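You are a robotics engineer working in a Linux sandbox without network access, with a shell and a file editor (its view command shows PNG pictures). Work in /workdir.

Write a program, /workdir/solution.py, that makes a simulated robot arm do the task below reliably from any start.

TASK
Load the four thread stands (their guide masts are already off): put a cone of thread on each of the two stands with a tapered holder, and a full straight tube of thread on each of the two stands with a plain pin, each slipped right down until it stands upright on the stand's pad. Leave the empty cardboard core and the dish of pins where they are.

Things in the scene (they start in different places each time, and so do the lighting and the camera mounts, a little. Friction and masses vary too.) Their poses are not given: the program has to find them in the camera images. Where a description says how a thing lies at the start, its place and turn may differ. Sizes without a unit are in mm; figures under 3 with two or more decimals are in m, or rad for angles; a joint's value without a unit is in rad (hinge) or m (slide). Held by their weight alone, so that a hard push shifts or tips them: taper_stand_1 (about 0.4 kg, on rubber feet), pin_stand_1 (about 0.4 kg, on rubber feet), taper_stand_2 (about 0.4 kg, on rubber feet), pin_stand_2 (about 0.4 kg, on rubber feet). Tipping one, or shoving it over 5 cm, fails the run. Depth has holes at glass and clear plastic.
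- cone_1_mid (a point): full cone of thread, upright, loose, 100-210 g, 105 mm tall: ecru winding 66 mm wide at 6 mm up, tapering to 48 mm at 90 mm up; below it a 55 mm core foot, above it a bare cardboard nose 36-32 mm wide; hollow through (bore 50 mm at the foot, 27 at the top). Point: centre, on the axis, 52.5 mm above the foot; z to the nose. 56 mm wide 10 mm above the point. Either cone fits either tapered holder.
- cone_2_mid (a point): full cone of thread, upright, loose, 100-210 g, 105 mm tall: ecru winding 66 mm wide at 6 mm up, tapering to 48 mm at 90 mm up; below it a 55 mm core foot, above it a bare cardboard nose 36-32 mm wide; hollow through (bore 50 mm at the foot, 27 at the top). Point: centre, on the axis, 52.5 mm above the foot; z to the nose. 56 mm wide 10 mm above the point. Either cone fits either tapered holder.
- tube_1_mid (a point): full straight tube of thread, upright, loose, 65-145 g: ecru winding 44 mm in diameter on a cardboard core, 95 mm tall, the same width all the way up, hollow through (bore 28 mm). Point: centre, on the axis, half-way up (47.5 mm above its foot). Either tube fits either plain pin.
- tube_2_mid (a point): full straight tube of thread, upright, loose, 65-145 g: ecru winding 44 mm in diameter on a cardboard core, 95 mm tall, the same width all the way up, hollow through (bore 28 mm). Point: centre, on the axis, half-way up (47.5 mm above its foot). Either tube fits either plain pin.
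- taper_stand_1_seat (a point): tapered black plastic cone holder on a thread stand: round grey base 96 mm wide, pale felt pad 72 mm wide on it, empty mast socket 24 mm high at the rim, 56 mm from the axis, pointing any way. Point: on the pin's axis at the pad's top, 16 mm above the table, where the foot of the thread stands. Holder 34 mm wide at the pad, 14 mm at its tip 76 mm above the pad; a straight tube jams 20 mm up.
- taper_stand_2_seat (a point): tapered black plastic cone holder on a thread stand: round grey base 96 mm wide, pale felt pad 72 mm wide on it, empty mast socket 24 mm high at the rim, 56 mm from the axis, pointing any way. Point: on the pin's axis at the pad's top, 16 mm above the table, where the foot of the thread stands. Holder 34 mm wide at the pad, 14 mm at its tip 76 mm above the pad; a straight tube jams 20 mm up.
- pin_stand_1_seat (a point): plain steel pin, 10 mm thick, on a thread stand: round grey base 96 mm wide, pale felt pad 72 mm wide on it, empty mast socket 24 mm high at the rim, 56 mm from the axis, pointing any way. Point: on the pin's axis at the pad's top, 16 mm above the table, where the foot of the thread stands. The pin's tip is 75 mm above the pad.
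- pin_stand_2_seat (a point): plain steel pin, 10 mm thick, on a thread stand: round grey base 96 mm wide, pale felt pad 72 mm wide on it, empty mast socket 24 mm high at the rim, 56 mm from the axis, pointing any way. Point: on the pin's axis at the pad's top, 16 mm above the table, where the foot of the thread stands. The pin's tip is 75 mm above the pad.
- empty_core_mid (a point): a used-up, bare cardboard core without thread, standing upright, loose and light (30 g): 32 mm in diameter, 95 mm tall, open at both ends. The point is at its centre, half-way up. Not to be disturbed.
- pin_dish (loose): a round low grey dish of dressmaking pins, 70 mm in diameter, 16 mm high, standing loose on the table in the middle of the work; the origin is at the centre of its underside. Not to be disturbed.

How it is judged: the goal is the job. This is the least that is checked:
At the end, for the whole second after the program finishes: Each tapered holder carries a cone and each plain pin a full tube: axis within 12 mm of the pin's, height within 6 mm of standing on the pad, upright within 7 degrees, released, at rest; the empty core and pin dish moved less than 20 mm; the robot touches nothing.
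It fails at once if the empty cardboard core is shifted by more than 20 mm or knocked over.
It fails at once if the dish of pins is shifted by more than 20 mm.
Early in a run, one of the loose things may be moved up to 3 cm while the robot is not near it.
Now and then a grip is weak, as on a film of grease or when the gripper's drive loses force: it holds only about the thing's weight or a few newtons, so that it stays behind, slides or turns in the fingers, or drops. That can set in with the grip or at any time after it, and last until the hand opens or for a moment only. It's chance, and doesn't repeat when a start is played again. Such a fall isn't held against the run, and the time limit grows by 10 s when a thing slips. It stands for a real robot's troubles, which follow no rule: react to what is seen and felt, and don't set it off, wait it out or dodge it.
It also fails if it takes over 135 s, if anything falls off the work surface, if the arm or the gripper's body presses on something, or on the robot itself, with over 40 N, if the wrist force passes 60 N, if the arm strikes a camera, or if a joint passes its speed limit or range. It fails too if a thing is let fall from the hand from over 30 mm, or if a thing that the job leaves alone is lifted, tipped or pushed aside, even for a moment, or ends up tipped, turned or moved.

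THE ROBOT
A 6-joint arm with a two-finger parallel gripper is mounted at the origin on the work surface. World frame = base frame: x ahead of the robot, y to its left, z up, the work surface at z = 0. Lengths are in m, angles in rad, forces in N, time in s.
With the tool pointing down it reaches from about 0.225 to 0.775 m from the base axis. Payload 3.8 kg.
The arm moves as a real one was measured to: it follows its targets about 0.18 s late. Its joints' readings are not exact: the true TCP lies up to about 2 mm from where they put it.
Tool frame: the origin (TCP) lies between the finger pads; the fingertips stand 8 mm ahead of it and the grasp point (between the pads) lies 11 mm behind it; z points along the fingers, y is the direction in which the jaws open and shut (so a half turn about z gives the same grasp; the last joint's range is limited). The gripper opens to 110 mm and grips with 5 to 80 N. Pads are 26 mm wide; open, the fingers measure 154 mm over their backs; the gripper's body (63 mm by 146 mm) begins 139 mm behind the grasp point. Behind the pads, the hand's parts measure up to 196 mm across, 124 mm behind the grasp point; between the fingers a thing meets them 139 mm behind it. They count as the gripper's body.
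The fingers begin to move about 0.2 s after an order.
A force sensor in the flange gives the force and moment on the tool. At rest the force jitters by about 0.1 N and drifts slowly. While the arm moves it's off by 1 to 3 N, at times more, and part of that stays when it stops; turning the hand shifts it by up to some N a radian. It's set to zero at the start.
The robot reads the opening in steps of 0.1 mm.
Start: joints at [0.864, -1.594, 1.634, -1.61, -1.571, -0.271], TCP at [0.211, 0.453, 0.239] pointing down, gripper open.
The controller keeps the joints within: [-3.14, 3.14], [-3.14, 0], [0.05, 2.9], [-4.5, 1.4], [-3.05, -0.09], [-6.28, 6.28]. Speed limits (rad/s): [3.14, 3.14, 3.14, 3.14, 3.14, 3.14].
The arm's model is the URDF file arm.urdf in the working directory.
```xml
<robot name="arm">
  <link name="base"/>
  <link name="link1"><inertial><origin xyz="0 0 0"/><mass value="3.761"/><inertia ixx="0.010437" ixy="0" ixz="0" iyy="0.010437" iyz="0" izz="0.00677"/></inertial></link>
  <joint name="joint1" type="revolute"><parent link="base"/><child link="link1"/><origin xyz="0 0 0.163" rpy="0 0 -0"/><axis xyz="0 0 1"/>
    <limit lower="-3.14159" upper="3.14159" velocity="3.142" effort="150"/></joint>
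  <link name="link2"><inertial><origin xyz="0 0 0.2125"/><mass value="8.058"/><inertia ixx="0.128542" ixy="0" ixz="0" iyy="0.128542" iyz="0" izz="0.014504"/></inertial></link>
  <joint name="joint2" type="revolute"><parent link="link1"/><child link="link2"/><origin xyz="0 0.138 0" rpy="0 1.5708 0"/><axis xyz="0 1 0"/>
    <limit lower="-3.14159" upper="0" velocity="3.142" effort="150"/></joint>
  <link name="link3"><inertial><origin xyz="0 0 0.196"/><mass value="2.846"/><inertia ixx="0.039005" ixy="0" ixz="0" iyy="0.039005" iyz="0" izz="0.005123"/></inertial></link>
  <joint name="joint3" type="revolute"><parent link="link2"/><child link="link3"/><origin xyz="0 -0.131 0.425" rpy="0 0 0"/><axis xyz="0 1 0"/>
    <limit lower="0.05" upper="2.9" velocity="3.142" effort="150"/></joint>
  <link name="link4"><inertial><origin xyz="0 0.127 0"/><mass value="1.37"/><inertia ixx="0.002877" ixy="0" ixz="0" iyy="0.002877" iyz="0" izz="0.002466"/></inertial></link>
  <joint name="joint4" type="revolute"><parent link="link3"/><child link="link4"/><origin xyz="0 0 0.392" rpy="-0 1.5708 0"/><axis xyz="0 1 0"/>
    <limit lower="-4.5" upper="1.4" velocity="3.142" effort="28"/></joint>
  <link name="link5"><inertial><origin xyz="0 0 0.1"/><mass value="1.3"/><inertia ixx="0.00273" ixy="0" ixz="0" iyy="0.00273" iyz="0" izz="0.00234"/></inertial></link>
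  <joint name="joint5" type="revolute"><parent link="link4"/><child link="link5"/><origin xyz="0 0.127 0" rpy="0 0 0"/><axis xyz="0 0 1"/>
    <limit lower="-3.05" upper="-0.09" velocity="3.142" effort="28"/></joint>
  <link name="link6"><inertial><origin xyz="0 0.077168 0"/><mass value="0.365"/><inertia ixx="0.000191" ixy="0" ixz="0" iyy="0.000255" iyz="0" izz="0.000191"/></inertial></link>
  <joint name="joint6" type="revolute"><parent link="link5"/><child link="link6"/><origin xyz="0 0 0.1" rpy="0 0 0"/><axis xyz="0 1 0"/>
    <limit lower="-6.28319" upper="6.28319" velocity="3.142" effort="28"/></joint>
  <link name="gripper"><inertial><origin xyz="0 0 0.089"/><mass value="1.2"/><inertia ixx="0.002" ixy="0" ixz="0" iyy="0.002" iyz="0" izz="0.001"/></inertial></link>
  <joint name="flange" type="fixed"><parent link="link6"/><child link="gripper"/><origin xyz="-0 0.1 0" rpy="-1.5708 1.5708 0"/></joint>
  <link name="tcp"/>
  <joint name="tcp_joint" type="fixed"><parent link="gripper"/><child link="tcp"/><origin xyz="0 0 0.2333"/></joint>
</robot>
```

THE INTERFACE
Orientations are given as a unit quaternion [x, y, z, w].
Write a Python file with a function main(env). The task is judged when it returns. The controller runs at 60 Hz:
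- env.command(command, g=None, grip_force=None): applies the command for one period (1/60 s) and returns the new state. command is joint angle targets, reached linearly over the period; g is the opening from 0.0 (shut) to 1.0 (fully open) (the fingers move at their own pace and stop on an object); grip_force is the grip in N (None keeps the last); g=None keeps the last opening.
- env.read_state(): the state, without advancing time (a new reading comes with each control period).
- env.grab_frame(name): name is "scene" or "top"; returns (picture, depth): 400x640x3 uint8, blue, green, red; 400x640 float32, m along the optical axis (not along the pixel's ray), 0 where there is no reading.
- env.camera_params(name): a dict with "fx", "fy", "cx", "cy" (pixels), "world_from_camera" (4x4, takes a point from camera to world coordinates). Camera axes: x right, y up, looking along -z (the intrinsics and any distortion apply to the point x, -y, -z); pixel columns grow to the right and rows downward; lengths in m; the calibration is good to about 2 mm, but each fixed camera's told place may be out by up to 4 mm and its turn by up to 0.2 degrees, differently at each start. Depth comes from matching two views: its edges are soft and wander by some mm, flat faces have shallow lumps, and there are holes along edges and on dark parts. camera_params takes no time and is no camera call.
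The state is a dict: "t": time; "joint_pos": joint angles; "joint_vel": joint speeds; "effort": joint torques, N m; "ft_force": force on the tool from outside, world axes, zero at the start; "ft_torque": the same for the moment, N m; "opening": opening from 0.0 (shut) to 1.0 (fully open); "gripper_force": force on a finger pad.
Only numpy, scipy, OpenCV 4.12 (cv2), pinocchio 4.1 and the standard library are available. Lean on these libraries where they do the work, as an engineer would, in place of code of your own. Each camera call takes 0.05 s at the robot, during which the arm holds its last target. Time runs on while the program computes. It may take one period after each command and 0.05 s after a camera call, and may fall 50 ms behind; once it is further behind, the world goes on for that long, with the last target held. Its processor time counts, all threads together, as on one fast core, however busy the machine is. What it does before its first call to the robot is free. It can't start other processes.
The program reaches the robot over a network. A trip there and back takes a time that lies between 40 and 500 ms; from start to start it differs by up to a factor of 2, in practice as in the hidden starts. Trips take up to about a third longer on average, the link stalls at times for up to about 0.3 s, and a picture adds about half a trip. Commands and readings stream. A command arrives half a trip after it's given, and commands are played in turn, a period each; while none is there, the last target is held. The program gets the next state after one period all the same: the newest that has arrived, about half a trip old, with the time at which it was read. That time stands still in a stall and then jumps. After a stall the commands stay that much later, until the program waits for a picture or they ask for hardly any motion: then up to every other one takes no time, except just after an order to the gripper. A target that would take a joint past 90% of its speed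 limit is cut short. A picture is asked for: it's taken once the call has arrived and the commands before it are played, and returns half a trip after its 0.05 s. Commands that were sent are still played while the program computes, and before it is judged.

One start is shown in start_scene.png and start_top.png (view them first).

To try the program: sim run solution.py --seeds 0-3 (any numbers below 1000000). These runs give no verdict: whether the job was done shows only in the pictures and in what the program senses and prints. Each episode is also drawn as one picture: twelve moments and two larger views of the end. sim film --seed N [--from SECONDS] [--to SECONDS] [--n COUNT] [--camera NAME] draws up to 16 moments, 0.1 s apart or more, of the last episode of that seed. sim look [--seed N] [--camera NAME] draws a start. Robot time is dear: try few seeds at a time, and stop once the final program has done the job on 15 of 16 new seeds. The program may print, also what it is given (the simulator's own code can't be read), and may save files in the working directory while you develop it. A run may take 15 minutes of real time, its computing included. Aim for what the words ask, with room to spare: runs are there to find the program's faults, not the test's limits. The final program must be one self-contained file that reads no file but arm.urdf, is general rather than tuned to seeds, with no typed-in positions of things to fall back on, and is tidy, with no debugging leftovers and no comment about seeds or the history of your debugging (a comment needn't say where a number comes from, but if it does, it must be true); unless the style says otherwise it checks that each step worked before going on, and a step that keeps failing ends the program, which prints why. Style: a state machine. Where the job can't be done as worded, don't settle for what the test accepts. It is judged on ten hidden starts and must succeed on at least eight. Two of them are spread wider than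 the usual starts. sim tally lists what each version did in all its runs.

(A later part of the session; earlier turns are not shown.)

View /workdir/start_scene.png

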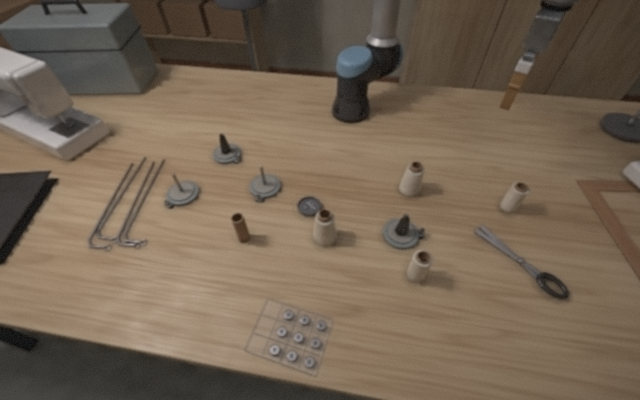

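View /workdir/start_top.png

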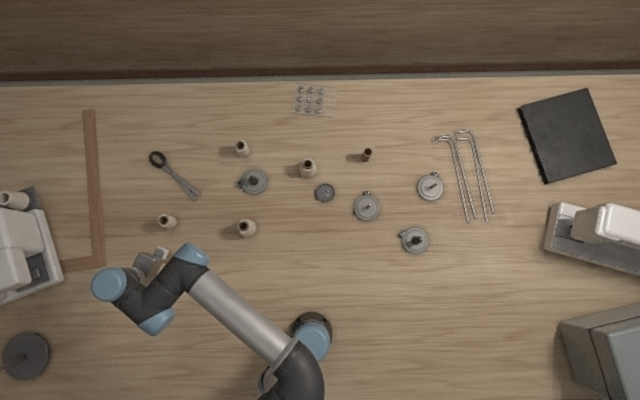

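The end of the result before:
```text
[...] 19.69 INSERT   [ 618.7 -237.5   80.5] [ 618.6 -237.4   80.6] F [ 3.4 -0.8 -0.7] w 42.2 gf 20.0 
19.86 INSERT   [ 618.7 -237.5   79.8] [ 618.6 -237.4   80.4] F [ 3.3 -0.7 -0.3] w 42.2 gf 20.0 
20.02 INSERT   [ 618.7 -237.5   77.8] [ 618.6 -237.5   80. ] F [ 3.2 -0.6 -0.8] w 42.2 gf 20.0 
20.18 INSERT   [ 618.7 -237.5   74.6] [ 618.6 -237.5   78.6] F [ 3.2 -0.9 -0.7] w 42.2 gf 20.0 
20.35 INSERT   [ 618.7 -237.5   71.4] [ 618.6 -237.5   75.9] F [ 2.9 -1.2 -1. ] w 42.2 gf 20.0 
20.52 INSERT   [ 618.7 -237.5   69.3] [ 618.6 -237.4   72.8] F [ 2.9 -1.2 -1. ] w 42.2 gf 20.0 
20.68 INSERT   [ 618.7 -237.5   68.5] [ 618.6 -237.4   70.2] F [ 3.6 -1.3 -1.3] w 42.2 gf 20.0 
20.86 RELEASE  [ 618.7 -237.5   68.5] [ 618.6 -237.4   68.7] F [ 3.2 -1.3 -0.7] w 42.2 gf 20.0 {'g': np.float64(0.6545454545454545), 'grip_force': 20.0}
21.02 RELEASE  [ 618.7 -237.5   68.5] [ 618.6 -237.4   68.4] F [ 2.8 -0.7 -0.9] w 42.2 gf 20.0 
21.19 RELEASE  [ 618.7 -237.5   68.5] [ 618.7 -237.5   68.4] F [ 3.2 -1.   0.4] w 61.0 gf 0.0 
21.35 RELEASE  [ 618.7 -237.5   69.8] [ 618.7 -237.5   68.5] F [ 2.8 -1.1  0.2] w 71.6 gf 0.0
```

```bash
cd /workdir; cat > ih.py <<'E'
from lg import *
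import cv2
from solution import *
class E:
    def __init__(s,p,f): s.p=p;s.f=f
    def camera_params(s,n): return s.p
    def grab_frame(s,n): return s.f
if __name__=='__main__':
  rows=[]
  for name in sys.argv[1:]:
    L=pickle.load(open('logs/%s.pkl'%name,'rb'));tiles=[]
    for st,i,f in L['fr']:
        if st not in('LIFT','ALIGN'): continue
        v=View(E(L['p'],f));pose=A.pose_at(L['log'][i-1][1]);c=pose.translation
        l=(c-v.eye)@v.pose.rotation;p=L['p'];u=int(p['cx']+p['fx']*l[0]/-l[2]);w=int(p['cy']-p['fy']*l[1]/-l[2])
        im=cv2.resize(f[0][w-40:w+40,u-30:u+30],None,fx=3.5,fy=3.5,interpolation=cv2.INTER_CUBIC)
        d=f[1][w-40:w+40,u-30:u+30];dc=cv2.applyColorMap(np.clip((d+l[2]+.06)/.3*255,0,255).astype(np.uint8),cv2.COLORMAP_TURBO);dc[d==0]=0
        t=np.zeros((280,210,3),np.uint8);Q=v.points-c;e=unit((v.eye-c)*[1,1,0]);s=np.cross(UP,e)
        for q in Q[(abs(Q@s)<.012)&(abs(Q@e)<.06)]: cv2.circle(t,(int(105+q@e*1800),int(120-q[2]*1800)),1,(255,255,255),-1)
        for z in(-.046,.049): cv2.line(t,(0,int(120-z*1800)),(210,int(120-z*1800)),(0,0,255))
        tiles.append(np.vstack([im,cv2.resize(dc,None,fx=3.5,fy=3.5,interpolation=cv2.INTER_NEAREST),t]))
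    rows.append(np.hstack(tiles[:9]))
  cv2.imwrite('pics/ih.png',np.vstack(rows))
E
python3 ih.py 105621 105855; python3 lg.py 105855 5 8 10
```

View /workdir/pics/ih.png

```text
5.12 GRASP    [ 412.  -325.2   48.9] [ 412.  -325.2   67.5] F [-1.7 -0.8  0.3] w 72.0 gf 0.0 
5.28 GRASP    [ 412.  -325.2   46.1] [ 412.  -325.1   54.3] F [-2.2 -1.  -0.6] w 72.0 gf 0.0 
5.45 GRASP    [ 412.  -325.2   46. ] [ 411.9 -325.1   47.9] F [-2.  -1.2  0.1] w 72.0 gf 0.0 
5.60 GRASP    [ 412.  -325.2   46. ] [ 411.9 -325.1   46.4] F [-2.2 -0.6  0.3] w 72.0 gf 0.0 {'g': 0.0, 'grip_force': 20.0}
5.62 GRASP    [ 412.  -325.2   46. ] [ 411.9 -325.1   46.3] F [-2.1 -0.7  0.4] w 72.0 gf 0.0 
5.78 GRASP    [ 412.  -325.2   46. ] [ 412.  -325.1   46. ] F [-2.5 -0.5  0.6] w 72.0 gf 0.0 
5.95 GRASP    [ 412.  -325.2   46. ] [ 412.  -325.2   46. ] F [-2.2 -0.7  0.4] w 49.3 gf 0.3 
6.12 GRASP    [ 412.  -325.2   46. ] [ 412.  -325.2   46. ] F [-2.2 -0.8  0.9] w 42.8 gf 20.0 
6.28 LIFT     [ 412.  -325.1   47.7] [ 412.  -325.2   46. ] F [-2.4 -1.   0.8] w 43.5 gf 3.8 
6.45 LIFT     [ 412.  -325.1   61.8] [ 411.9 -325.1   46.6] F [-2.  -1.  -0.7] w 43.5 gf 3.7 
6.62 LIFT     [ 412.  -325.1   70.9] [ 411.9 -325.1   55. ] F [-2.1 -0.5 -1.3] w 43.5 gf 3.7 
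6.78 LIFT     [ 412.  -325.1   71. ] [ 412.  -325.2   66.5] F [-2.5 -0.3 -0.3] w 43.5 gf 3.7 
6.95 LIFT     [ 412.  -325.1   71. ] [ 412.  -325.2   70.2] F [-1.9 -0.3 -0.6] w 43.5 gf 3.7 
7.29 SET_BACK [ 412.  -325.1   74.8] [ 412.  -325.1   71. ] F [-1.5 -1.1 -0.6] w 43.4 gf 3.7 
7.46 SET_BACK [ 412.  -325.1   76.9] [ 411.9 -325.1   72.5] F [-1.8 -1.  -0.4] w 43.4 gf 3.7 
7.62 SET_BACK [ 412.  -325.1   76.9] [ 412.  -325.2   75.9] F [-1.8 -0.4 -0.8] w 43.4 gf 3.7 
7.71 RELEASE  [ 412.  -325.1   76.9] [ 412.  -325.1   76.5] F [-1.4 -0.6 -0.5] w 43.4 gf 3.7 {'g': np.float64(0.6545454545454545), 'grip_force': 20.0}
7.78 RELEASE  [ 412.  -325.1   76.9] [ 412.  -325.1   76.7] F [-1.7 -1.2 -0.6] w 43.4 gf 3.7 
7.96 RELEASE  [ 412.  -325.1   76.9] [ 412.  -325.1   76.8] F [-1.6 -1.1 -0.9] w 43.4 gf 3.7
```

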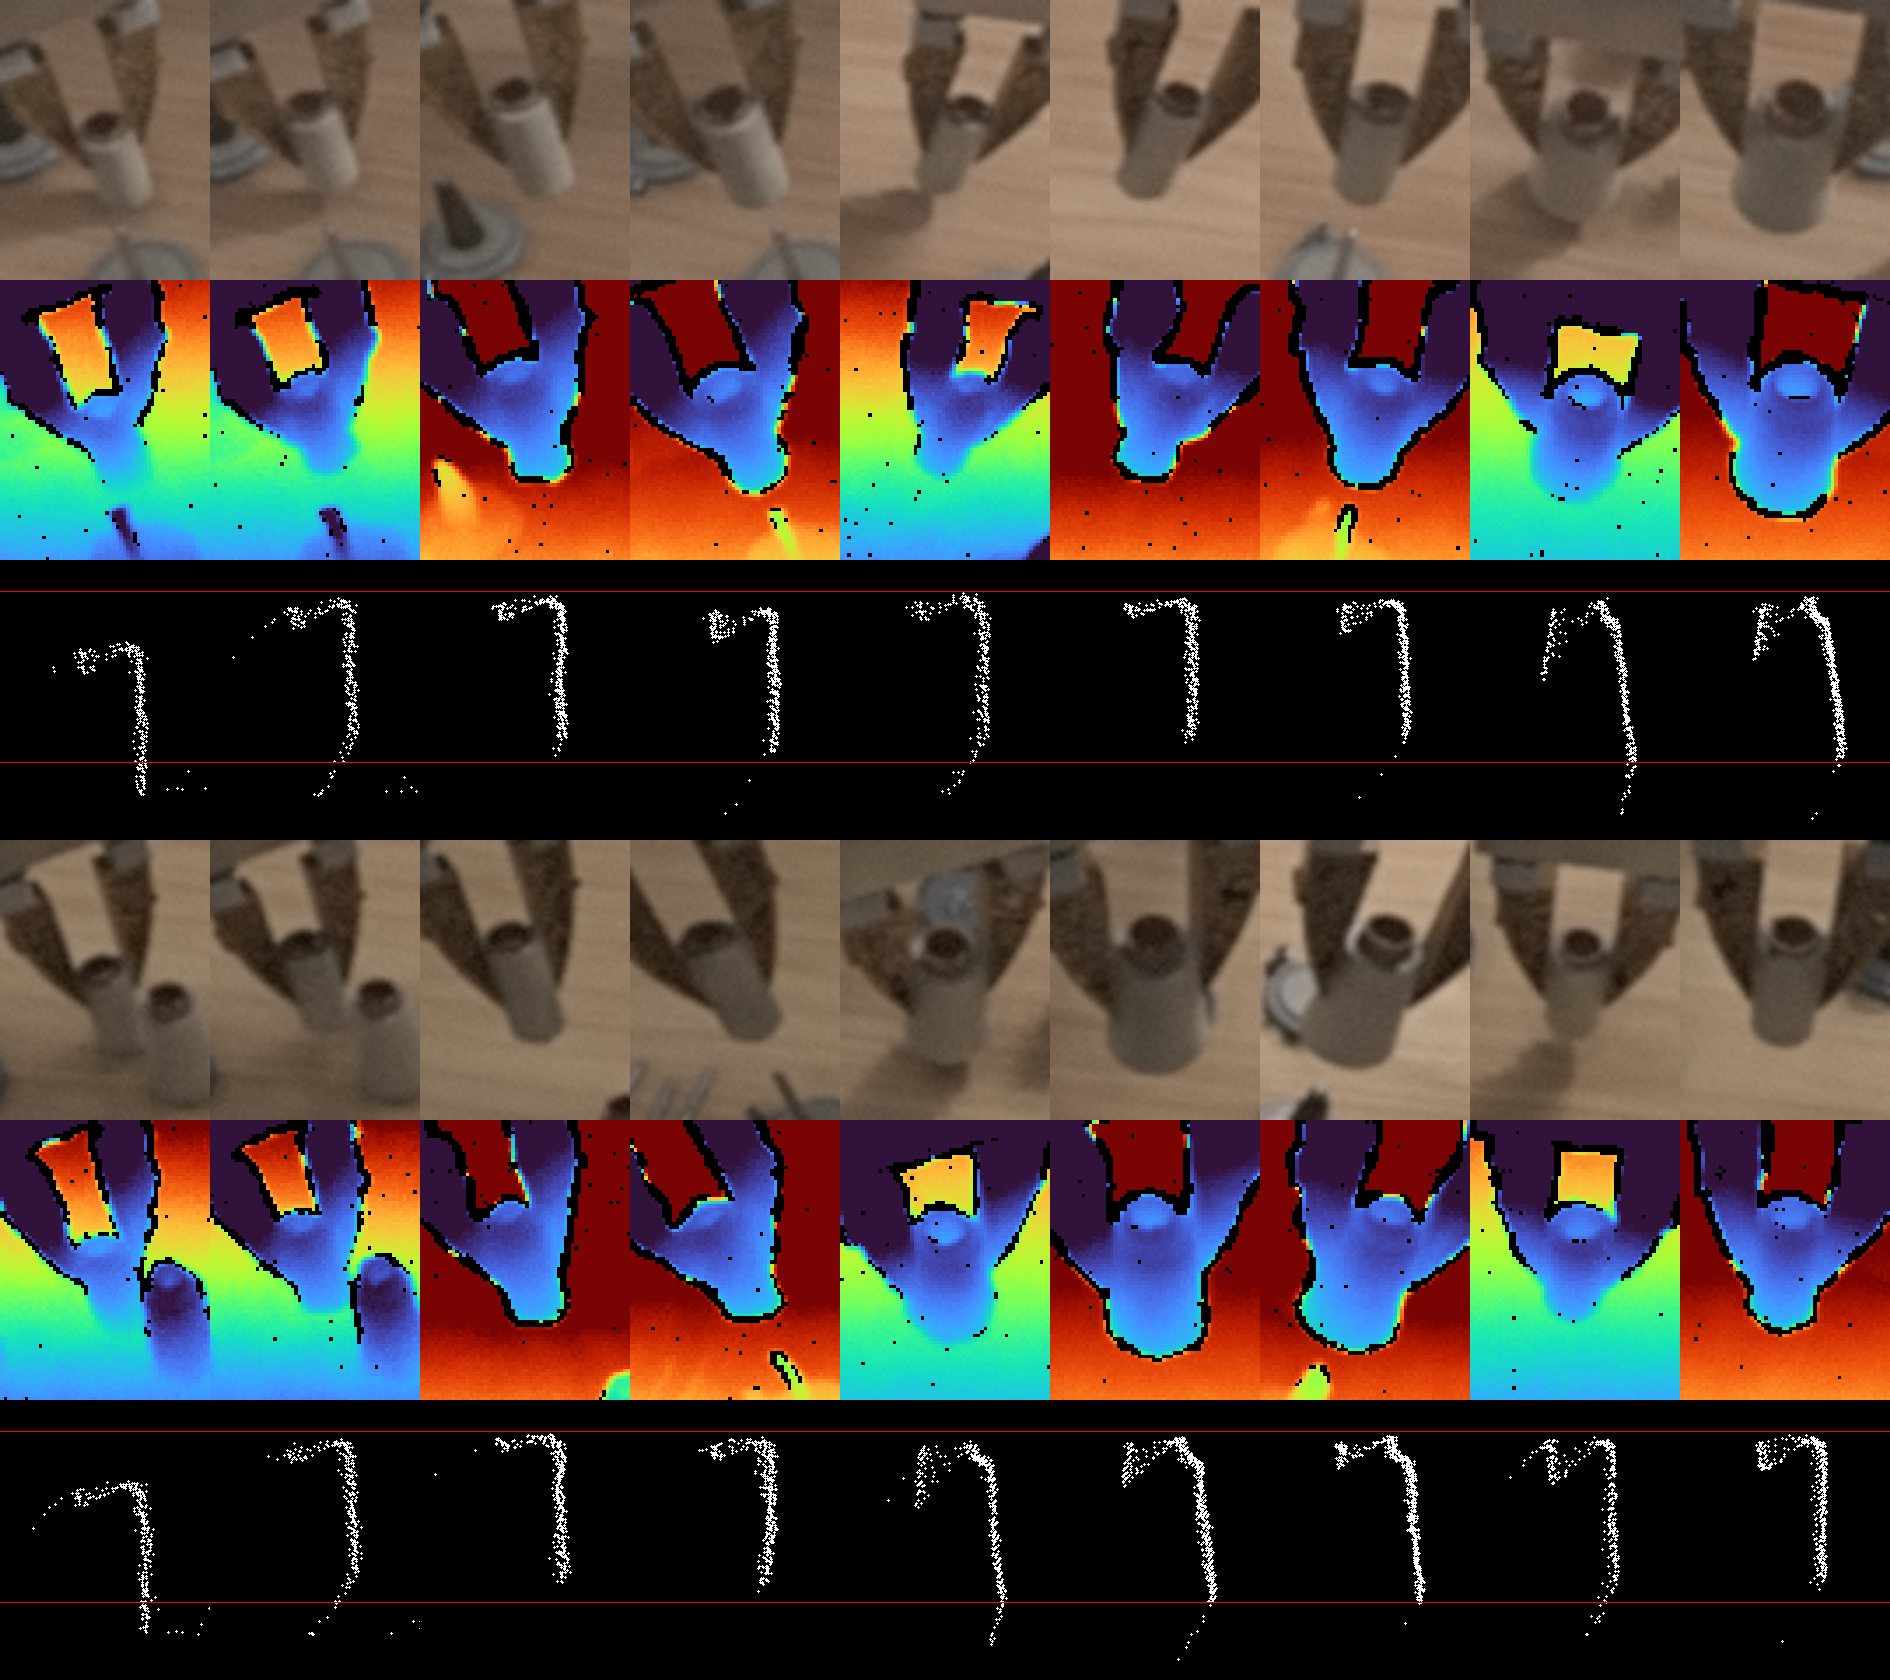

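```bash
cd /workdir; python3 - <<'E'
s=open('solution.py').read()
def rep(a,b):
    global s
    assert s.count(a)==1,a
    s=s.replace(a,b)
def between(a,b,new):
    global s
    i=s.index(a);j=s.index(b,i);s=s[:i]+new+s[j:]
rep("GRIP_FORCE = 20.0\nJAW_GAP = 0.014            # between each open pad and the package","GRIP_FORCE = 15.0\nJAW_GAPS = (0.014, 0.007)  # between each open pad and the package: usual, and where room is short")
rep("TRIES = 4 ","SLIDE = 0.008              # a package that has moved this far along its axis has slipped\nTRIES = 5 ")
rep('''    def distance(self, points):
        offsets = points - self.foot
        height = offsets @ self.axis
        radius = np.sqrt(np.maximum((offsets ** 2).sum(axis=1) - height ** 2, 0.0))
        return self.shape.distance(radius, height)
''','''    def cylindrical(self, points):
        """Each point's distance from the axis and its height along it."""
        offsets = points - self.foot
        height = offsets @ self.axis
        return np.sqrt(np.maximum((offsets ** 2).sum(axis=1) - height ** 2, 0.0)), height

    def distance(self, points):
        return self.shape.distance(*self.cylindrical(points))
''')
rep('''    boxes = [([0.0, half, -0.060], [0.013, half + 0.022, FINGERTIP]),
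             ([0.0, half, -0.100], [0.016, half + 0.036, -0.060]),''','''    boxes = [([0.0, half, -0.015], [0.013, half + 0.014, FINGERTIP]),
             ([0.0, half, -0.050], [0.013, half + 0.026, -0.015]),
             ([0.0, half, -0.100], [0.016, half + 0.042, -0.050]),''')
rep('''(fit(guess, points, free=True) for guess in guesses) if self.confirms(thing)]''','''(fit_freely(guess, points) for guess in guesses) if self.confirms(thing)]''')
rep('''def fit(thing, points, free=False):
    """Move the thing onto the points: across the table or, if free, in any way."""''','''def fit(thing, points, turn=False):
    """Move the thing across its axis, and turn it if asked, until it lies on the points."""''')
rep('''        if free:
            return centred(thing.shape, centre + x[:3], unit(frame @ [x[3], x[4], half]))
        return Thing(thing.shape, thing.foot + [x[0], x[1], 0.0], thing.axis)
''','''        axis = unit(frame @ [x[2], x[3], half]) if turn else thing.axis
        return centred(thing.shape, centre + frame[:, :2] @ x[:2], axis)
''')
rep("np.zeros(5 if free else 2)","np.zeros(4 if turn else 2)")
rep('''def clusters(points, least):''','''def slide_to_ends(thing, points):
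    """Move a package along its axis to where its points end: at the top rim or, if it lies, at both ends."""
    radius, height = thing.cylindrical(points)
    length = thing.shape.height
    nearby = np.abs(height - length / 2) < length / 2 + 0.04
    if thing.tilt < 0.9:
        rim = height[nearby & (radius < 0.018) & (height > length / 2)]
        shift = np.percentile(rim, 90) + RIM_BLUR - length if len(rim) > 15 else 0.0
    else:
        side = height[nearby & (np.abs(radius - thing.shape.radius(height)) < 0.005)]
        shift = np.percentile(side, [2, 98]).mean() - length / 2 if len(side) > 15 else 0.0
    return Thing(thing.shape, thing.at(shift), thing.axis)


def fit_freely(thing, points):
    for _ in range(2):
        thing = slide_to_ends(fit(thing, points, turn=True), points)
    return thing


def clusters(points, least):''')
rep("TRIES = 5 ","RIM_BLUR = 0.005           # the soft depth picture shows a rim this much too low\nTRIES = 5 ")
between("def follow_upright","def search_package",'''def follow_upright(view, thing, others):
    """The thing's present pose, if it stands on the table within a few cm of where it was."""
    points = height_band(view.points, 0.0, TALLEST)
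    points = apart_from(points[flat_distance(points, thing.foot) < 0.085], others)
    if len(points) < 40:
        return None
    fits = [fit(Thing(thing.shape, thing.foot * [1, 1, 0], UP), points)]
    for group in clusters(height_band(points, 0.028, TALLEST), 10)[:2]:
        fits.append(view.upright_fit(thing.shape, points, np.median(group, axis=0)))
    best, least = None, 2.8
    for found in fits:
        near = points[flat_distance(points, found.foot) < 0.05]
        if len(near) > 40 and flat_distance(found.foot, thing.foot) < 0.045 and view.confirms(found):
            misfit = view.misfit(found, near)
            if misfit < least:
                best, least = found, misfit
    return best


''')
rep('''                return q if np.all((q > self.LOWER) & (q < self.UPPER)) else None''','''                clear_of_base = np.hypot(*self.data.oMi[6].translation[:2]) > REACH[0]
                return q if clear_of_base and np.all((q > self.LOWER) & (q < self.UPPER)) else None''')
rep('''def plan(self, goal, bow=0.0, start=None, knots=13):''','''def plan(self, goal, bow=0.0, knots=13):''')
rep('''        way = [self.target if start is None else start]
        origin = self.pose_at(way[0])''','''        way, origin = [self.target], self.pose''')
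rep('''        self.held = None           # the package's pose in the tool frame
''','''        self.open_width = STROKE
        self.held = None           # the package's pose in the tool frame
        self.gripped_at = None     # the TCP's height along the package when it was gripped
''')
between("    def approach(self):","    # ---- moving",'''    def approach(self):
        """Hover over the package and make sure that it is still there, and at rest."""
        pose = self.grasp_pose()
        if pose is None:
            self.travel(self.home)
            return self.retry("there is no room to grip the package", State.INSPECT)
        self.arm.order_opening(self.open_width)
        self.travel(at_height(pose, HOVER_HEIGHT))
        before = self.package.centre
        self.look()
        if not self.locate_package():
            return self.retry("the package isn't where it was", State.INSPECT)
        if flat_distance(self.package.centre, before) > 0.01:
            return self.retry("the package has moved", State.APPROACH)
        return State.GRASP

    def grasp(self):
        arm = self.arm
        self.pick_pose = self.grasp_pose()
        if self.pick_pose is None:
            return self.retry("there is no room to grip the package", State.APPROACH)
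        arm.move(at_height(self.pick_pose, HOVER_HEIGHT))
        arm.open(self.open_width)
        if not self.lower(self.pick_pose, 0.18, 2 * CONTACT_FORCE):
            self.rise()
            return self.retry("the fingers met something on the way down", State.INSPECT)
        arm.close()
        self.held = self.package.moved(self.pick_pose.inverse())
        self.gripped_at, self.held_width = grip_height(self.held), arm.width
        if abs(arm.width - 2 * self.package.shape.radius(self.gripped_at - FINGERTIP)) > 0.008:
            return self.retry("the fingers didn't close on the package", State.RELEASE)
        return State.LIFT

    def lift(self):
        """Lift a little, then to carrying height, and see each time that the package comes along."""
        for height, speed in ((self.pick_pose.translation[2] + 0.025, 0.1), (CARRY_HEIGHT + self.gripped_at, 0.25)):
            self.arm.move(at_height(self.pick_pose, height), speed, stop=self.slipping)
            self.look()
            self.measure_held()
            if self.dropped():
                return self.retry("the package slipped from the hand", State.RELEASE)
            if self.slipping() or grip_height(self.held) > self.gripped_at + SLIDE:
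                return self.retry("the grip slipped in lifting", State.SET_BACK)
        return State.CARRY

    def carry(self):
        pose = self.place_pose()
        if pose is None:
            return self.retry("there is no room for the hand at the stand", State.SET_BACK)
        self.travel(pose, speed=0.35, loaded=True)
        return State.ALIGN

    def align(self):
        """Measure the package and the stand in one picture, and bring them in line."""
        self.look()
        seen = self.measure_held()
        if self.dropped():
            return self.retry("the package slipped from the hand", State.RELEASE)
        if not seen:
            return self.retry("the package can't be made out in the hand", State.ALIGN)
        foot = self.arm.pose.act(self.held.foot)
        self.arm.move(self.holding_upright(self.stand.at(max(foot[2], PIN_TIP + 0.02))))
        if flat_distance(foot, self.stand.foot) > 0.015:
            return self.retry("the package was far off the stand's axis", State.ALIGN)
        return State.INSERT

    def insert(self):
        """Slip the package over the tip, then down until it is felt to stand on the pad."""
        arm = self.arm

        def foot_height():
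            return arm.pose.act(self.held.foot)[2]

        for z, speed in ((PIN_TIP + 0.01, 0.12), (PIN_TIP - 0.018, 0.05), (PAD_HEIGHT + 0.008, 0.1),
                         (PAD_HEIGHT - 0.005, 0.02)):
            if not self.lower(shifted(arm.pose, (z - foot_height()) * UP), speed, CONTACT_FORCE, settle=z < PIN_TIP):
                break
        self.report(f"DBG foot at {foot_height():.4f} width {arm.width:.4f}")
        if self.dropped():
            return self.retry("the package slipped from the hand", State.RELEASE)
        if foot_height() < PAD_HEIGHT + 0.02:
            return State.RELEASE
        self.look()
        if self.measure_held() and foot_height() < PAD_HEIGHT + 0.015:
            return State.RELEASE
        if not self.dropped():
            arm.move(shifted(arm.pose, (PIN_TIP + 0.035 - foot_height()) * UP), 0.15)
        return self.retry("the package caught on the stand", State.ALIGN)

    def set_back(self):
        """Put the package down where it came from, to grip it anew."""
        pose = self.arm.pose
        gap = self.held.moved(pose).surface()[:, 2].min() - self.package.surface()[:, 2].min()
        lifted = pose.translation[2] - self.pick_pose.translation[2]
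        self.lower(shifted(pose, -np.clip(gap, 0.0, lifted) * UP), 0.15, CONTACT_FORCE)
        return State.RELEASE

    def release(self):
        self.arm.open(self.open_width)
        self.package.take_pose_of(self.held.moved(self.arm.pose))
        self.held = None
        self.rise()
        return State.INSPECT

    def inspect(self):
        """See where the package has ended up."""
        self.look()
        if not self.locate_package():
            self.travel(self.home)
            return self.retry("the package can't be seen", State.INSPECT)
        for stand in self.things:
            if stand.shape is STAND_FOR[self.package.shape] and is_seated(self.package, stand):
                self.loaded[stand] = self.package
                self.report(f"seated, {1000 * flat_distance(self.package.foot, stand.foot):.0f} mm off the axis"
                            f" DBG tilt {np.degrees(self.package.tilt):.0f} z {self.package.foot[2]:.4f}")
                return State.CHOOSE
        return self.retry("the package isn't on a stand", State.CHOOSE)

    # ---- seeing and feeling

    def others(self):
        return [thing for thing in self.things if thing is not self.package]

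    def look(self):
        """Take a picture, and follow the stand in work and whatever else has moved on the table."""
        self.arm.settle()
        self.view = View(self.env)
        package = self.held.moved(self.arm.pose) if self.held else self.package
        for thing in self.others():
            if thing in self.loaded or thing in self.loaded.values() or thing.tilt > 0:
                continue
            if flat_distance(thing.foot, package.foot) < 0.03 and package.foot[2] < PIN_TIP:
                continue
            if thing is self.stand or self.view.evidence(thing)[0] < 0.5:
                rest = [other for other in self.others() if other is not thing]
                thing.take_pose_of(follow_upright(self.view, thing, rest + [package]) or thing)

    def locate_package(self):
        """Find the package while it is out of the hand."""
        view, package = self.view, self.package
        # A stand's model would take away the points of a package that sits on it.
        others = [thing for thing in self.others() if thing.shape not in STAND_FOR.values()
                  or flat_distance(thing.foot, package.foot) > 0.015]
        points = height_band(view.points, 0.02, HOVER_HEIGHT - 0.02)
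        near = apart_from(points[package.distance(points) < 0.02], others)
        found = view.best_fit([package], near)
        if found is None or view.evidence(found)[0] < 0.6 or view.misfit(found, near) > 2.4:
            found = search_package(view, package.shape, self.others())
        if found is None:
            return False
        if found.shape is TUBE and found.axis[2] < 0:
            found = centred(TUBE, found.centre, -found.axis)
        if found.tilt < 0.17 and abs(found.foot[2]) < 0.008:
            found = follow_upright(view, found, others) or found
        package.take_pose_of(found)
        return True

    def measure_held(self):
        """Find the package in the hand.  A tilt or slide too small to be told from noise is ignored."""
        view, pose = self.view, self.arm.pose
        expected = self.held.moved(pose)
        points = view.points[np.linalg.norm(view.points - expected.at(0.03), axis=1) < 0.1]
        points = apart_from(points[hand_distance(pose, self.arm.width, points) > 0.004], self.others())
        jaws, tcp = pose.rotation[:, 1], pose.translation
        guesses = [expected, Thing(expected.shape, expected.foot - 0.03 * UP, expected.axis)]
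        for angle in (-0.5, 0.5):
            turn = turn_about(jaws, angle)
            guesses.append(expected.moved(pin.SE3(turn, tcp - turn @ tcp)))
        found = view.best_fit(guesses, points)
        if found is None:
            return False
        raw = found.moved(pose.inverse())
        axis = unit(found.axis - (found.axis @ jaws) * jaws)
        if angle_between(axis, expected.axis) < 0.1:
            axis = expected.axis
        found = fit(centred(found.shape, found.centre, axis), points).moved(pose.inverse())
        slide = grip_height(found) - grip_height(self.held)
        self.held = Thing(found.shape, found.at(slide), found.axis) if abs(slide) < 0.005 else found
        self.report(f"DBG held {np.round(1000 * self.held.foot, 1)} raw {1000*(grip_height(raw)-self.gripped_at):.1f} axis {np.round(raw.axis, 2)} w {self.arm.width:.4f} gf {self.arm.state['gripper_force']:.0f} ev {np.round(view.evidence(raw.moved(pose)), 2)} {view.misfit(raw.moved(pose), points):.2f}")
        return True

    def slipping(self):
        return self.arm.width < self.held_width - 0.002 or self.arm.state["gripper_force"] < 0.6 * GRIP_FORCE

    def dropped(self):
        return self.held is not None and self.arm.width < 0.028

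    # ---- choosing poses

    def clutter(self):
        """Points on whatever else is on the table: the dish, tools, a package that has been knocked over."""
        loose = apart_from(height_band(self.view.points, 0.0, 0.07), self.things)
        return np.vstack([np.empty((0, 3))] + clusters(loose, 25))

    def best_pose(self, poses, rise):
        """A reachable pose in which the open hand is clear and leaves the package in view, and the opening for it.

        The poses come with a cost each; the hand gets there from the given distance above.
        """
        place = poses[0][0].translation
        obstacles = np.vstack([self.clutter()[::2]] + [thing.surface() for thing in self.others()])
        obstacles = obstacles[flat_distance(obstacles, place) < 0.28]
        sight = place + np.outer(np.linspace(0.04, 0.3, 12), unit(self.view.eye - place))
        present = self.arm.pose.rotation
        for gap in JAW_GAPS:
            width = 2 * (self.package.shape.radius(0.04) + gap)
            scored = []
            for pose, cost in poses:
                clearance = hand_distance(pose, width, obstacles).min(initial=0.02)
                in_view = hand_distance(pose, width, sight).min(initial=0.03)
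                turn = np.linalg.norm(pin.log3(present.T @ pose.rotation))
                if clearance > 0.3 * gap:
                    scored.append((cost + 0.004 * turn - 3 * clearance - in_view, pose))
            for _, pose in sorted(scored, key=lambda pair: pair[0]):
                if self.route(shifted(pose, rise * UP), then=pose) is not None:
                    self.open_width = width
                    return pose
        return None

    def grasp_pose(self):
        """Along the axis if the package stands; aslant if it lies, so that it can be turned upright."""
        package = self.package
        along = GRASP_HEIGHT[package.shape]
        poses = []
        if package.tilt < 0.5:
            frame = turn_onto(UP, package.axis) @ np.diag([1.0, -1.0, -1.0])
            poses = [(pin.SE3(turn_about(package.axis, yaw) @ frame, package.at(along)), 0.0) for yaw in YAWS]
        else:
            for axis in (package.axis, -package.axis) if package.shape is TUBE else (package.axis,):
                jaws = unit(np.cross(UP, axis))
                for share, aside, above in product((0.5, 0.35, 0.65), (0.0, 0.018), (0.002, 0.009)):
                    fingers = -turn_about(jaws, share * angle_between(axis, UP)) @ UP
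                    tcp = centred(package.shape, package.centre, axis).at(along + aside) + above * UP
                    cost = 0.1 * abs(share - 0.5) + aside + 2 * above
                    poses += [(pin.SE3(np.c_[np.cross(y, fingers), y, fingers], tcp), cost) for y in (jaws, -jaws)]
        pose = self.best_pose(poses, HOVER_HEIGHT - package.at(along)[2])
        if pose is not None and package.shape is TUBE and package.axis @ pose.rotation[:, 2] > 0:
            package.take_pose_of(centred(TUBE, package.centre, -package.axis))
        return pose

    def holding_upright(self, foot, yaw=0.0):
        """The tool pose that holds the package upright with its foot at the given point."""
        present = self.arm.pose.rotation
        rotation = turn_about(UP, yaw) @ turn_onto(present @ self.held.axis, UP) @ present
        return pin.SE3(rotation, foot - rotation @ self.held.foot)

    def place_pose(self):
        """The tool pose over the stand, turned so that the hand will have room when it comes down."""
        rise = CARRY_HEIGHT - PAD_HEIGHT
        pose = self.best_pose([(self.holding_upright(self.stand.at(PAD_HEIGHT), yaw), 0.0) for yaw in YAWS], rise)
        return None if pose is None else shifted(pose, rise * UP)

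''')
between("    def travel(self","    def rise(self",'''    def route(self, goal, bows=BOWS, then=None):
        """The first of the bows with which the arm gets to the goal (and can then go on), or None."""
        for bow in bows:
            way = self.arm.plan(goal, bow)
            if way is not None:
                return bow if then is None or self.arm.solve(then, way[-1]) is not None else None
        return None

    def travel(self, goal, speed=0.6, loaded=False):
        """Cross the table.  A load is kept away from the things to be left alone, in case it falls."""
        start, bows = self.arm.pose.translation, BOWS
        if loaded:
            delicate = [self.clutter()] + [thing.surface() for thing in self.things if thing.shape is CORE]
            tree = cKDTree(np.vstack(delicate)[:, :2])

            def cost(bow):
                points = curve(start, goal.translation, bow, 30)
                exposure = np.exp(-(tree.query(points[:, :2])[0] / 0.08) ** 2).mean()
                return np.linalg.norm(np.diff(points, axis=0), axis=1).sum() * (1 + 5 * exposure)

            bows = sorted(BOWS, key=cost)
        self.arm.move(goal, speed, self.route(goal, bows) or 0.0)

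    def lower(self, goal, speed, limit, settle=True):
        """Go down to the goal.  Stops and returns False if something pushes back or the load is lost."""
        arm = self.arm
        baseline = arm.force[2]

        def trouble():
            return arm.force[2] - baseline > limit or self.dropped()

        if arm.move(goal, speed, stop=trouble) and settle:
            arm.wait(lambda: trouble() or arm.arrived(), 2.0)
        if trouble():
            arm.halt()
            return False
        return True

''')
between("def is_seated","def main",'''def grip_height(held):
    """The TCP's height along a package that is given in the tool frame."""
    return -held.foot @ held.axis


def is_seated(package, stand):
    """Down over the pin, to within what the camera can tell."""
    return (flat_distance(package.foot, stand.foot) < 0.014 and package.tilt < 0.15
            and abs(package.foot[2] - PAD_HEIGHT) < 0.007)


''')
rep("from enum import Enum, auto\n","from enum import Enum, auto\nfrom itertools import product\n")
rep("for each package\n","for each package\nYAWS = np.radians(np.arange(0, 360, 15))\nBOWS = (0.0, 0.05, -0.05, 0.1, -0.1, 0.15, -0.15, 0.2, -0.2)      # of a path, sideways\n")
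open('solution.py','w').write(s)
E
sim run dev.py --seeds 2-5
```

```text
seed 2: ran (66.48 s, 0.28 s of it while the program computed)
  peaks (forces smoothed over 0.04 s; joint_speed as a share of its limit): {'wrist_N': 23.97, 'joint_speed': 0.41}
  printed:
       0.0 s  tube at [0.555 0.278 0.048] goes to the plain pin at [0.442 0.193]
       4.8 s  DBG held [ 0.5  3.9 46. ] raw -1.1 axis [-0.02 -0.   -1.  ] w 0.0435 gf 4 ev [0.98 0.  ] 1.83
       4.8 s  the grip slipped in lifting
       6.8 s  the package isn't on a stand
       6.8 s  tube at [0.554 0.282 0.048] goes to the plain pin at [0.443 0.194]
      10.8 s  DBG held [-0.2  2.9 46. ] raw -0.4 axis [-0.03  0.   -1.  ] w 0.0427 gf 15 ev [0.86 0.08] 1.98
      12.1 s  DBG held [ 0.1  4.2 46. ] raw -0.3 axis [-0.    0.01 -1.  ] w 0.0427 gf 15 ev [0.84 0.04] 1.62
      13.4 s  DBG held [-0.4  4.2 46. ] raw -0.0 axis [ 0.01 -0.02 -1.  ] w 0.0427 gf 15 ev [0.8  0.06] 1.41
      18.4 s  DBG foot at 0.0155 width 0.0426
      20.2 s  seated, 1 mm off the axis DBG tilt 1 z 0.0154
      20.2 s  cone at [ 0.421 -0.273  0.052] goes to the tapered holder at [ 0.594 -0.333]
      25.5 s  DBG held [ 0.9  3.1 56. ] raw 0.2 axis [ 0.01  0.03 -1.  ] w 0.0539 gf 15 ev [0.9  0.04] 1.93
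      27.0 s  DBG held [ 0.8  1.9 56. ] raw 0.9 axis [ 0.03  0.03 -1.  ] w 0.0539 gf 15 ev [0.87 0.04] 1.37
      28.5 s  DBG held [-0.4  3.4 56. ] raw 1.6 axis [-0.01  0.01 -1.  ] w 0.0539 gf 15 ev [0.88 0.04] 1.23
      33.6 s  DBG foot at 0.0165 width 0.0539
      35.2 s  seated, 0 mm off the axis DBG tilt 2 z 0.0163
      35.2 s  tube at [ 0.552 -0.168  0.048] goes to the plain pin at [ 0.669 -0.026]
      40.2 s  DBG held [-0.1  3.7 46. ] raw 2.4 axis [-0.02  0.01 -1.  ] w 0.0430 gf 15 ev [0.9  0.06] 1.83
      41.6 s  DBG held [-0.4  1.8 46. ] raw 0.6 axis [-0.01 -0.01 -1.  ] w 0.0430 gf 15 ev [0.82 0.07] 1.53
      43.0 s  DBG held [-0.1  3.1 46. ] raw 0.6 axis [-0.    0.03 -1.  ] w 0.0430 gf 15 ev [0.84 0.06] 1.67
      47.9 s  DBG foot at 0.0165 width 0.0430
      49.5 s  seated, 1 mm off the axis DBG tilt 1 z 0.0166
      49.5 s  cone at [0.429 0.351 0.052] goes to the tapered holder at [0.478 0.01 ]
      54.8 s  DBG held [-1.2  4.1 56. ] raw 1.8 axis [-0.04 -0.01 -1.  ] w 0.0537 gf 15 ev [0.91 0.04] 1.77
      56.2 s  DBG held [ 0.5  3.5 56. ] raw -0.7 axis [-0.    0.02 -1.  ] w 0.0537 gf 15 ev [0.9  0.02] 1.23
      58.5 s  DBG held [-1.9  4.1 56. ] raw 1.3 axis [ 0.  0. -1.] w 0.0537 gf 15 ev [0.86 0.02] 1.12
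      63.4 s  DBG foot at 0.0158 width 0.0537
      64.9 s  seated, 2 mm off the axis DBG tilt 2 z 0.0143
      64.9 s  all four stands are loaded
    /workdir/logs/107556.pkl
seed 3: ran (63.5 s, 0.3 s of it while the program computed)
  peaks (forces smoothed over 0.04 s; joint_speed as a share of its limit): {'wrist_N': 26.8, 'joint_speed': 0.49}
  printed:
       0.0 s  cone at [ 0.515 -0.214  0.052] goes to the tapered holder at [ 0.592 -0.34 ]
       6.3 s  DBG held [13.6 -1.9 56. ] raw 1.6 axis [-0.02 -0.05 -1.  ] w 0.0531 gf 14 ev [0.9  0.02] 1.69
       7.7 s  DBG held [13.9 -2.  56. ] raw 0.9 axis [-0.03 -0.   -1.  ] w 0.0531 gf 14 ev [0.82 0.02] 1.21
       9.3 s  DBG held [13.4 -0.9 56. ] raw 0.8 axis [ 0.02 -0.01 -1.  ] w 0.0531 gf 14 ev [0.88 0.02] 1.20
      14.2 s  DBG foot at 0.0171 width 0.0531
      16.0 s  seated, 2 mm off the axis DBG tilt 2 z 0.0166
      16.0 s  tube at [0.344 0.313 0.048] goes to the plain pin at [0.432 0.193]
      22.5 s  DBG held [-0.3  0.4 46. ] raw -0.7 axis [-0.04  0.07 -1.  ] w 0.0427 gf 15 ev [0.9  0.06] 1.97
      24.0 s  DBG held [ 1.   0.7 46. ] raw -0.9 axis [-0.01 -0.03 -1.  ] w 0.0427 gf 15 ev [0.87 0.03] 1.48
      25.4 s  DBG held [-0.3 -0.1 46. ] raw 0.1 axis [ 0.    0.02 -1.  ] w 0.0427 gf 15 ev [0.83 0.07] 1.52
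      30.3 s  DBG foot at 0.0161 width 0.0427
      32.0 s  seated, 3 mm off the axis DBG tilt 3 z 0.0169
      32.0 s  cone at [0.624 0.282 0.052] goes to the tapered holder at [0.575 0.088]
      37.0 s  DBG held [-0.4  1.7 56. ] raw 0.7 axis [-0.02 -0.06 -1.  ] w 0.0548 gf 15 ev [0.92 0.04] 1.62
      38.4 s  DBG held [ 0.   1.9 56. ] raw 0.5 axis [-0.01 -0.01 -1.  ] w 0.0548 gf 15 ev [0.92 0.03] 1.17
      40.0 s  DBG held [-1.2  0.6 56. ] raw 0.5 axis [ 0.01  0.02 -1.  ] w 0.0548 gf 15 ev [0.88 0.07] 1.20
      44.9 s  DBG foot at 0.0155 width 0.0548
      46.5 s  seated, 2 mm off the axis DBG tilt 1 z 0.0146
      46.5 s  tube at [ 0.573 -0.07   0.048] goes to the plain pin at [ 0.316 -0.334]
      51.4 s  DBG held [-0.4  0.5 46. ] raw -1.9 axis [ 0.02 -0.03 -1.  ] w 0.0434 gf 15 ev [0.9  0.04] 2.92
      52.8 s  DBG held [-1.3 -0.4 46. ] raw -1.0 axis [-0.01  0.03 -1.  ] w 0.0434 gf 15 ev [0.86 0.02] 1.38
      55.3 s  DBG held [-0.3 -2.4 46. ] raw -0.3 axis [ 0.08  0.06 -1.  ] w 0.0434 gf 15 ev [0.8  0.07] 1.82
      60.3 s  DBG foot at 0.0158 width 0.0434
      61.9 s  seated, 3 mm off the axis DBG tilt 2 z 0.0150
      61.9 s  all four stands are loaded
    /workdir/logs/107473.pkl
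seed 4: ran (66.87 s, 0.34 s of it while the program computed)
  peaks (forces smoothed over 0.04 s; joint_speed as a share of its limit): {'wrist_N': 23.74, 'joint_speed': 0.47}
  printed:
       0.0 s  tube at [ 0.562 -0.34   0.048] goes to the plain pin at [ 0.609 -0.244]
       7.0 s  DBG held [-1.3  2.2 46. ] raw 0.5 axis [-0.   -0.01 -1.  ] w 0.0426 gf 15 ev [0.85 0.07] 1.89
       8.3 s  DBG held [-0.3 -0.8 46. ] raw -0.9 axis [ 0.05 -0.04 -1.  ] w 0.0426 gf 15 ev [0.86 0.06] 1.60
       9.7 s  DBG held [ 0.  -0.4 46. ] raw 1.7 axis [-0.01  0.01 -1.  ] w 0.0426 gf 15 ev [0.84 0.16] 1.61
      14.4 s  DBG foot at 0.0160 width 0.0426
      16.1 s  seated, 2 mm off the axis DBG tilt 3 z 0.0171
      16.1 s  tube at [0.419 0.138 0.048] goes to the plain pin at [0.661 0.135]
      21.6 s  DBG held [-0.4 -1.4 46. ] raw -1.1 axis [ 0.04 -0.04 -1.  ] w 0.0434 gf 15 ev [0.93 0.04] 1.68
      23.0 s  DBG held [-1.4 -0.3 46. ] raw -0.2 axis [ 0.04 -0.1  -0.99] w 0.0434 gf 15 ev [0.78 0.04] 1.33
      25.0 s  DBG held [-0.4  1.  46. ] raw 1.4 axis [-0.02  0.02 -1.  ] w 0.0434 gf 15 ev [0.86 0.04] 1.57
      29.8 s  DBG foot at 0.0163 width 0.0434
      31.4 s  seated, 2 mm off the axis DBG tilt 2 z 0.0157
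      31.4 s  cone at [0.539 0.276 0.052] goes to the tapered holder at [ 0.672 -0.099]
      36.4 s  DBG held [ 0.6 -0.6 56. ] raw 1.5 axis [ 0.01 -0.01 -1.  ] w 0.0544 gf 15 ev [0.91 0.02] 1.49
      38.0 s  DBG held [ 0.5 -1.  56. ] raw 0.6 axis [ 0. -0. -1.] w 0.0544 gf 15 ev [0.89 0.04] 1.21
      40.8 s  DBG held [ 0.1  1.  56. ] raw 0.9 axis [-0.   -0.03 -1.  ] w 0.0544 gf 15 ev [0.88 0.03] 1.13
      45.6 s  DBG foot at 0.0161 width 0.0544
      47.1 s  seated, 3 mm off the axis DBG tilt 2 z 0.0143
      47.1 s  cone at [0.389 0.353 0.052] goes to the tapered holder at [ 0.421 -0.298]
      52.7 s  DBG held [ 1.1 -1.7 56. ] raw 1.3 axis [ 0.03  0.02 -1.  ] w 0.0548 gf 15 ev [0.9  0.07] 1.93
      54.1 s  DBG held [ 0.9 -1.5 56. ] raw 2.5 axis [-0.01  0.03 -1.  ] w 0.0548 gf 15 ev [0.84 0.06] 1.42
      58.9 s  DBG held [ 0.3 -0.3 56. ] raw 0.1 axis [-0.03  0.02 -1.  ] w 0.0548 gf 15 ev [0.9  0.04] 1.49
      63.7 s  DBG foot at 0.0160 width 0.0548
      65.3 s  seated, 2 mm off the axis DBG tilt 2 z 0.0134
      65.3 s  all four stands are loaded
    /workdir/logs/107161.pkl
seed 5: ran (73.25 s, 0.21 s of it while the program computed)
  peaks (forces smoothed over 0.04 s; joint_speed as a share of its limit): {'wrist_N': 33.91, 'joint_speed': 0.5}
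  printed:
       0.0 s  tube at [0.614 0.305 0.048] goes to the plain pin at [0.658 0.124]
       6.3 s  DBG held [ 0.4  0.8 46. ] raw 0.3 axis [-0.01  0.01 -1.  ] w 0.0426 gf 15 ev [0.9  0.08] 2.05
       7.7 s  DBG held [ 0.4  0.3 46. ] raw -0.6 axis [ 0.  0. -1.] w 0.0426 gf 15 ev [0.86 0.06] 1.63
       9.5 s  DBG held [ 0.5  1.3 46. ] raw -0.5 axis [ 0.    0.02 -1.  ] w 0.0426 gf 15 ev [0.82 0.08] 1.74
      14.3 s  DBG foot at 0.0158 width 0.0426
      16.0 s  seated, 1 mm off the axis DBG tilt 1 z 0.0166
      16.0 s  cone at [ 0.709 -0.053  0.052] goes to the tapered holder at [ 0.481 -0.014]
      20.9 s  DBG held [ 0.3  3.5 56. ] raw 2.8 axis [ 0.03 -0.02 -1.  ] w 0.0544 gf 15 ev [0.9  0.03] 1.63
      22.3 s  DBG held [-0.3  1.9 56. ] raw 1.8 axis [ 0. -0. -1.] w 0.0544 gf 15 ev [0.93 0.02] 1.16
      25.1 s  DBG held [-1.4  3.6 56. ] raw -0.5 axis [ 0.01  0.02 -1.  ] w 0.0544 gf 15 ev [0.88 0.05] 1.16
      30.1 s  DBG foot at 0.0154 width 0.0544
      31.7 s  seated, 0 mm off the axis DBG tilt 0 z 0.0156
      31.7 s  tube at [ 0.504 -0.255  0.048] goes to the plain pin at [0.527 0.104]
      36.1 s  DBG held [ 1.7  5.4 46. ] raw -0.8 axis [ 0.02 -0.01 -1.  ] w 0.0432 gf 7 ev [0.99 0.  ] 1.71
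      36.1 s  the grip slipped in lifting
      38.4 s  the package isn't on a stand
      38.4 s  tube at [ 0.504 -0.26   0.048] goes to the plain pin at [0.525 0.105]
      42.5 s  DBG held [ 0.7  4.6 46. ] raw -0.3 axis [-0.04 -0.01 -1.  ] w 0.0427 gf 15 ev [0.84 0.09] 2.08
      43.9 s  DBG held [-1.5  3.2 46. ] raw -1.0 axis [-0.01  0.07 -1.  ] w 0.0427 gf 15 ev [0.81 0.04] 1.56
      46.8 s  DBG held [-2.4  2.9 46. ] raw -1.8 axis [ 0.01  0.02 -1.  ] w 0.0427 gf 15 ev [0.87 0.06] 1.47
      51.7 s  DBG foot at 0.0158 width 0.0426
      53.3 s  seated, 2 mm off the axis DBG tilt 1 z 0.0156
      53.3 s  cone at [0.348 0.318 0.052] goes to the tapered holder at [ 0.387 -0.407]
      58.7 s  DBG held [-1.4  4.4 56. ] raw -1.9 axis [ 0.01 -0.02 -1.  ] w 0.0539 gf 15 ev [0.91 0.01] 1.75
      60.2 s  DBG held [-0.2  2.6 56. ] raw 1.2 axis [ 0.01 -0.03 -1.  ] w 0.0539 gf 15 ev [0.88 0.03] 1.28
      65.0 s  DBG held [ 0.9  4.6 56. ] raw 0.4 axis [-0.01 -0.02 -1.  ] w 0.0539 gf 15 ev [0.89 0.05] 1.45
      70.1 s  DBG foot at 0.0162 width 0.0540
      71.7 s  seated, 1 mm off the axis DBG tilt 4 z 0.0177
      71.7 s  all four stands are loaded
    /workdir/logs/106169.pkl
seed 2 drawn, picture: /workdir/pics/film_20_2.png
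seed 3 drawn, picture: /workdir/pics/film_20_3.png
seed 4 drawn, picture: /workdir/pics/film_20_4.png
seed 5 drawn, picture: /workdir/pics/film_20_5.png
4 run
```

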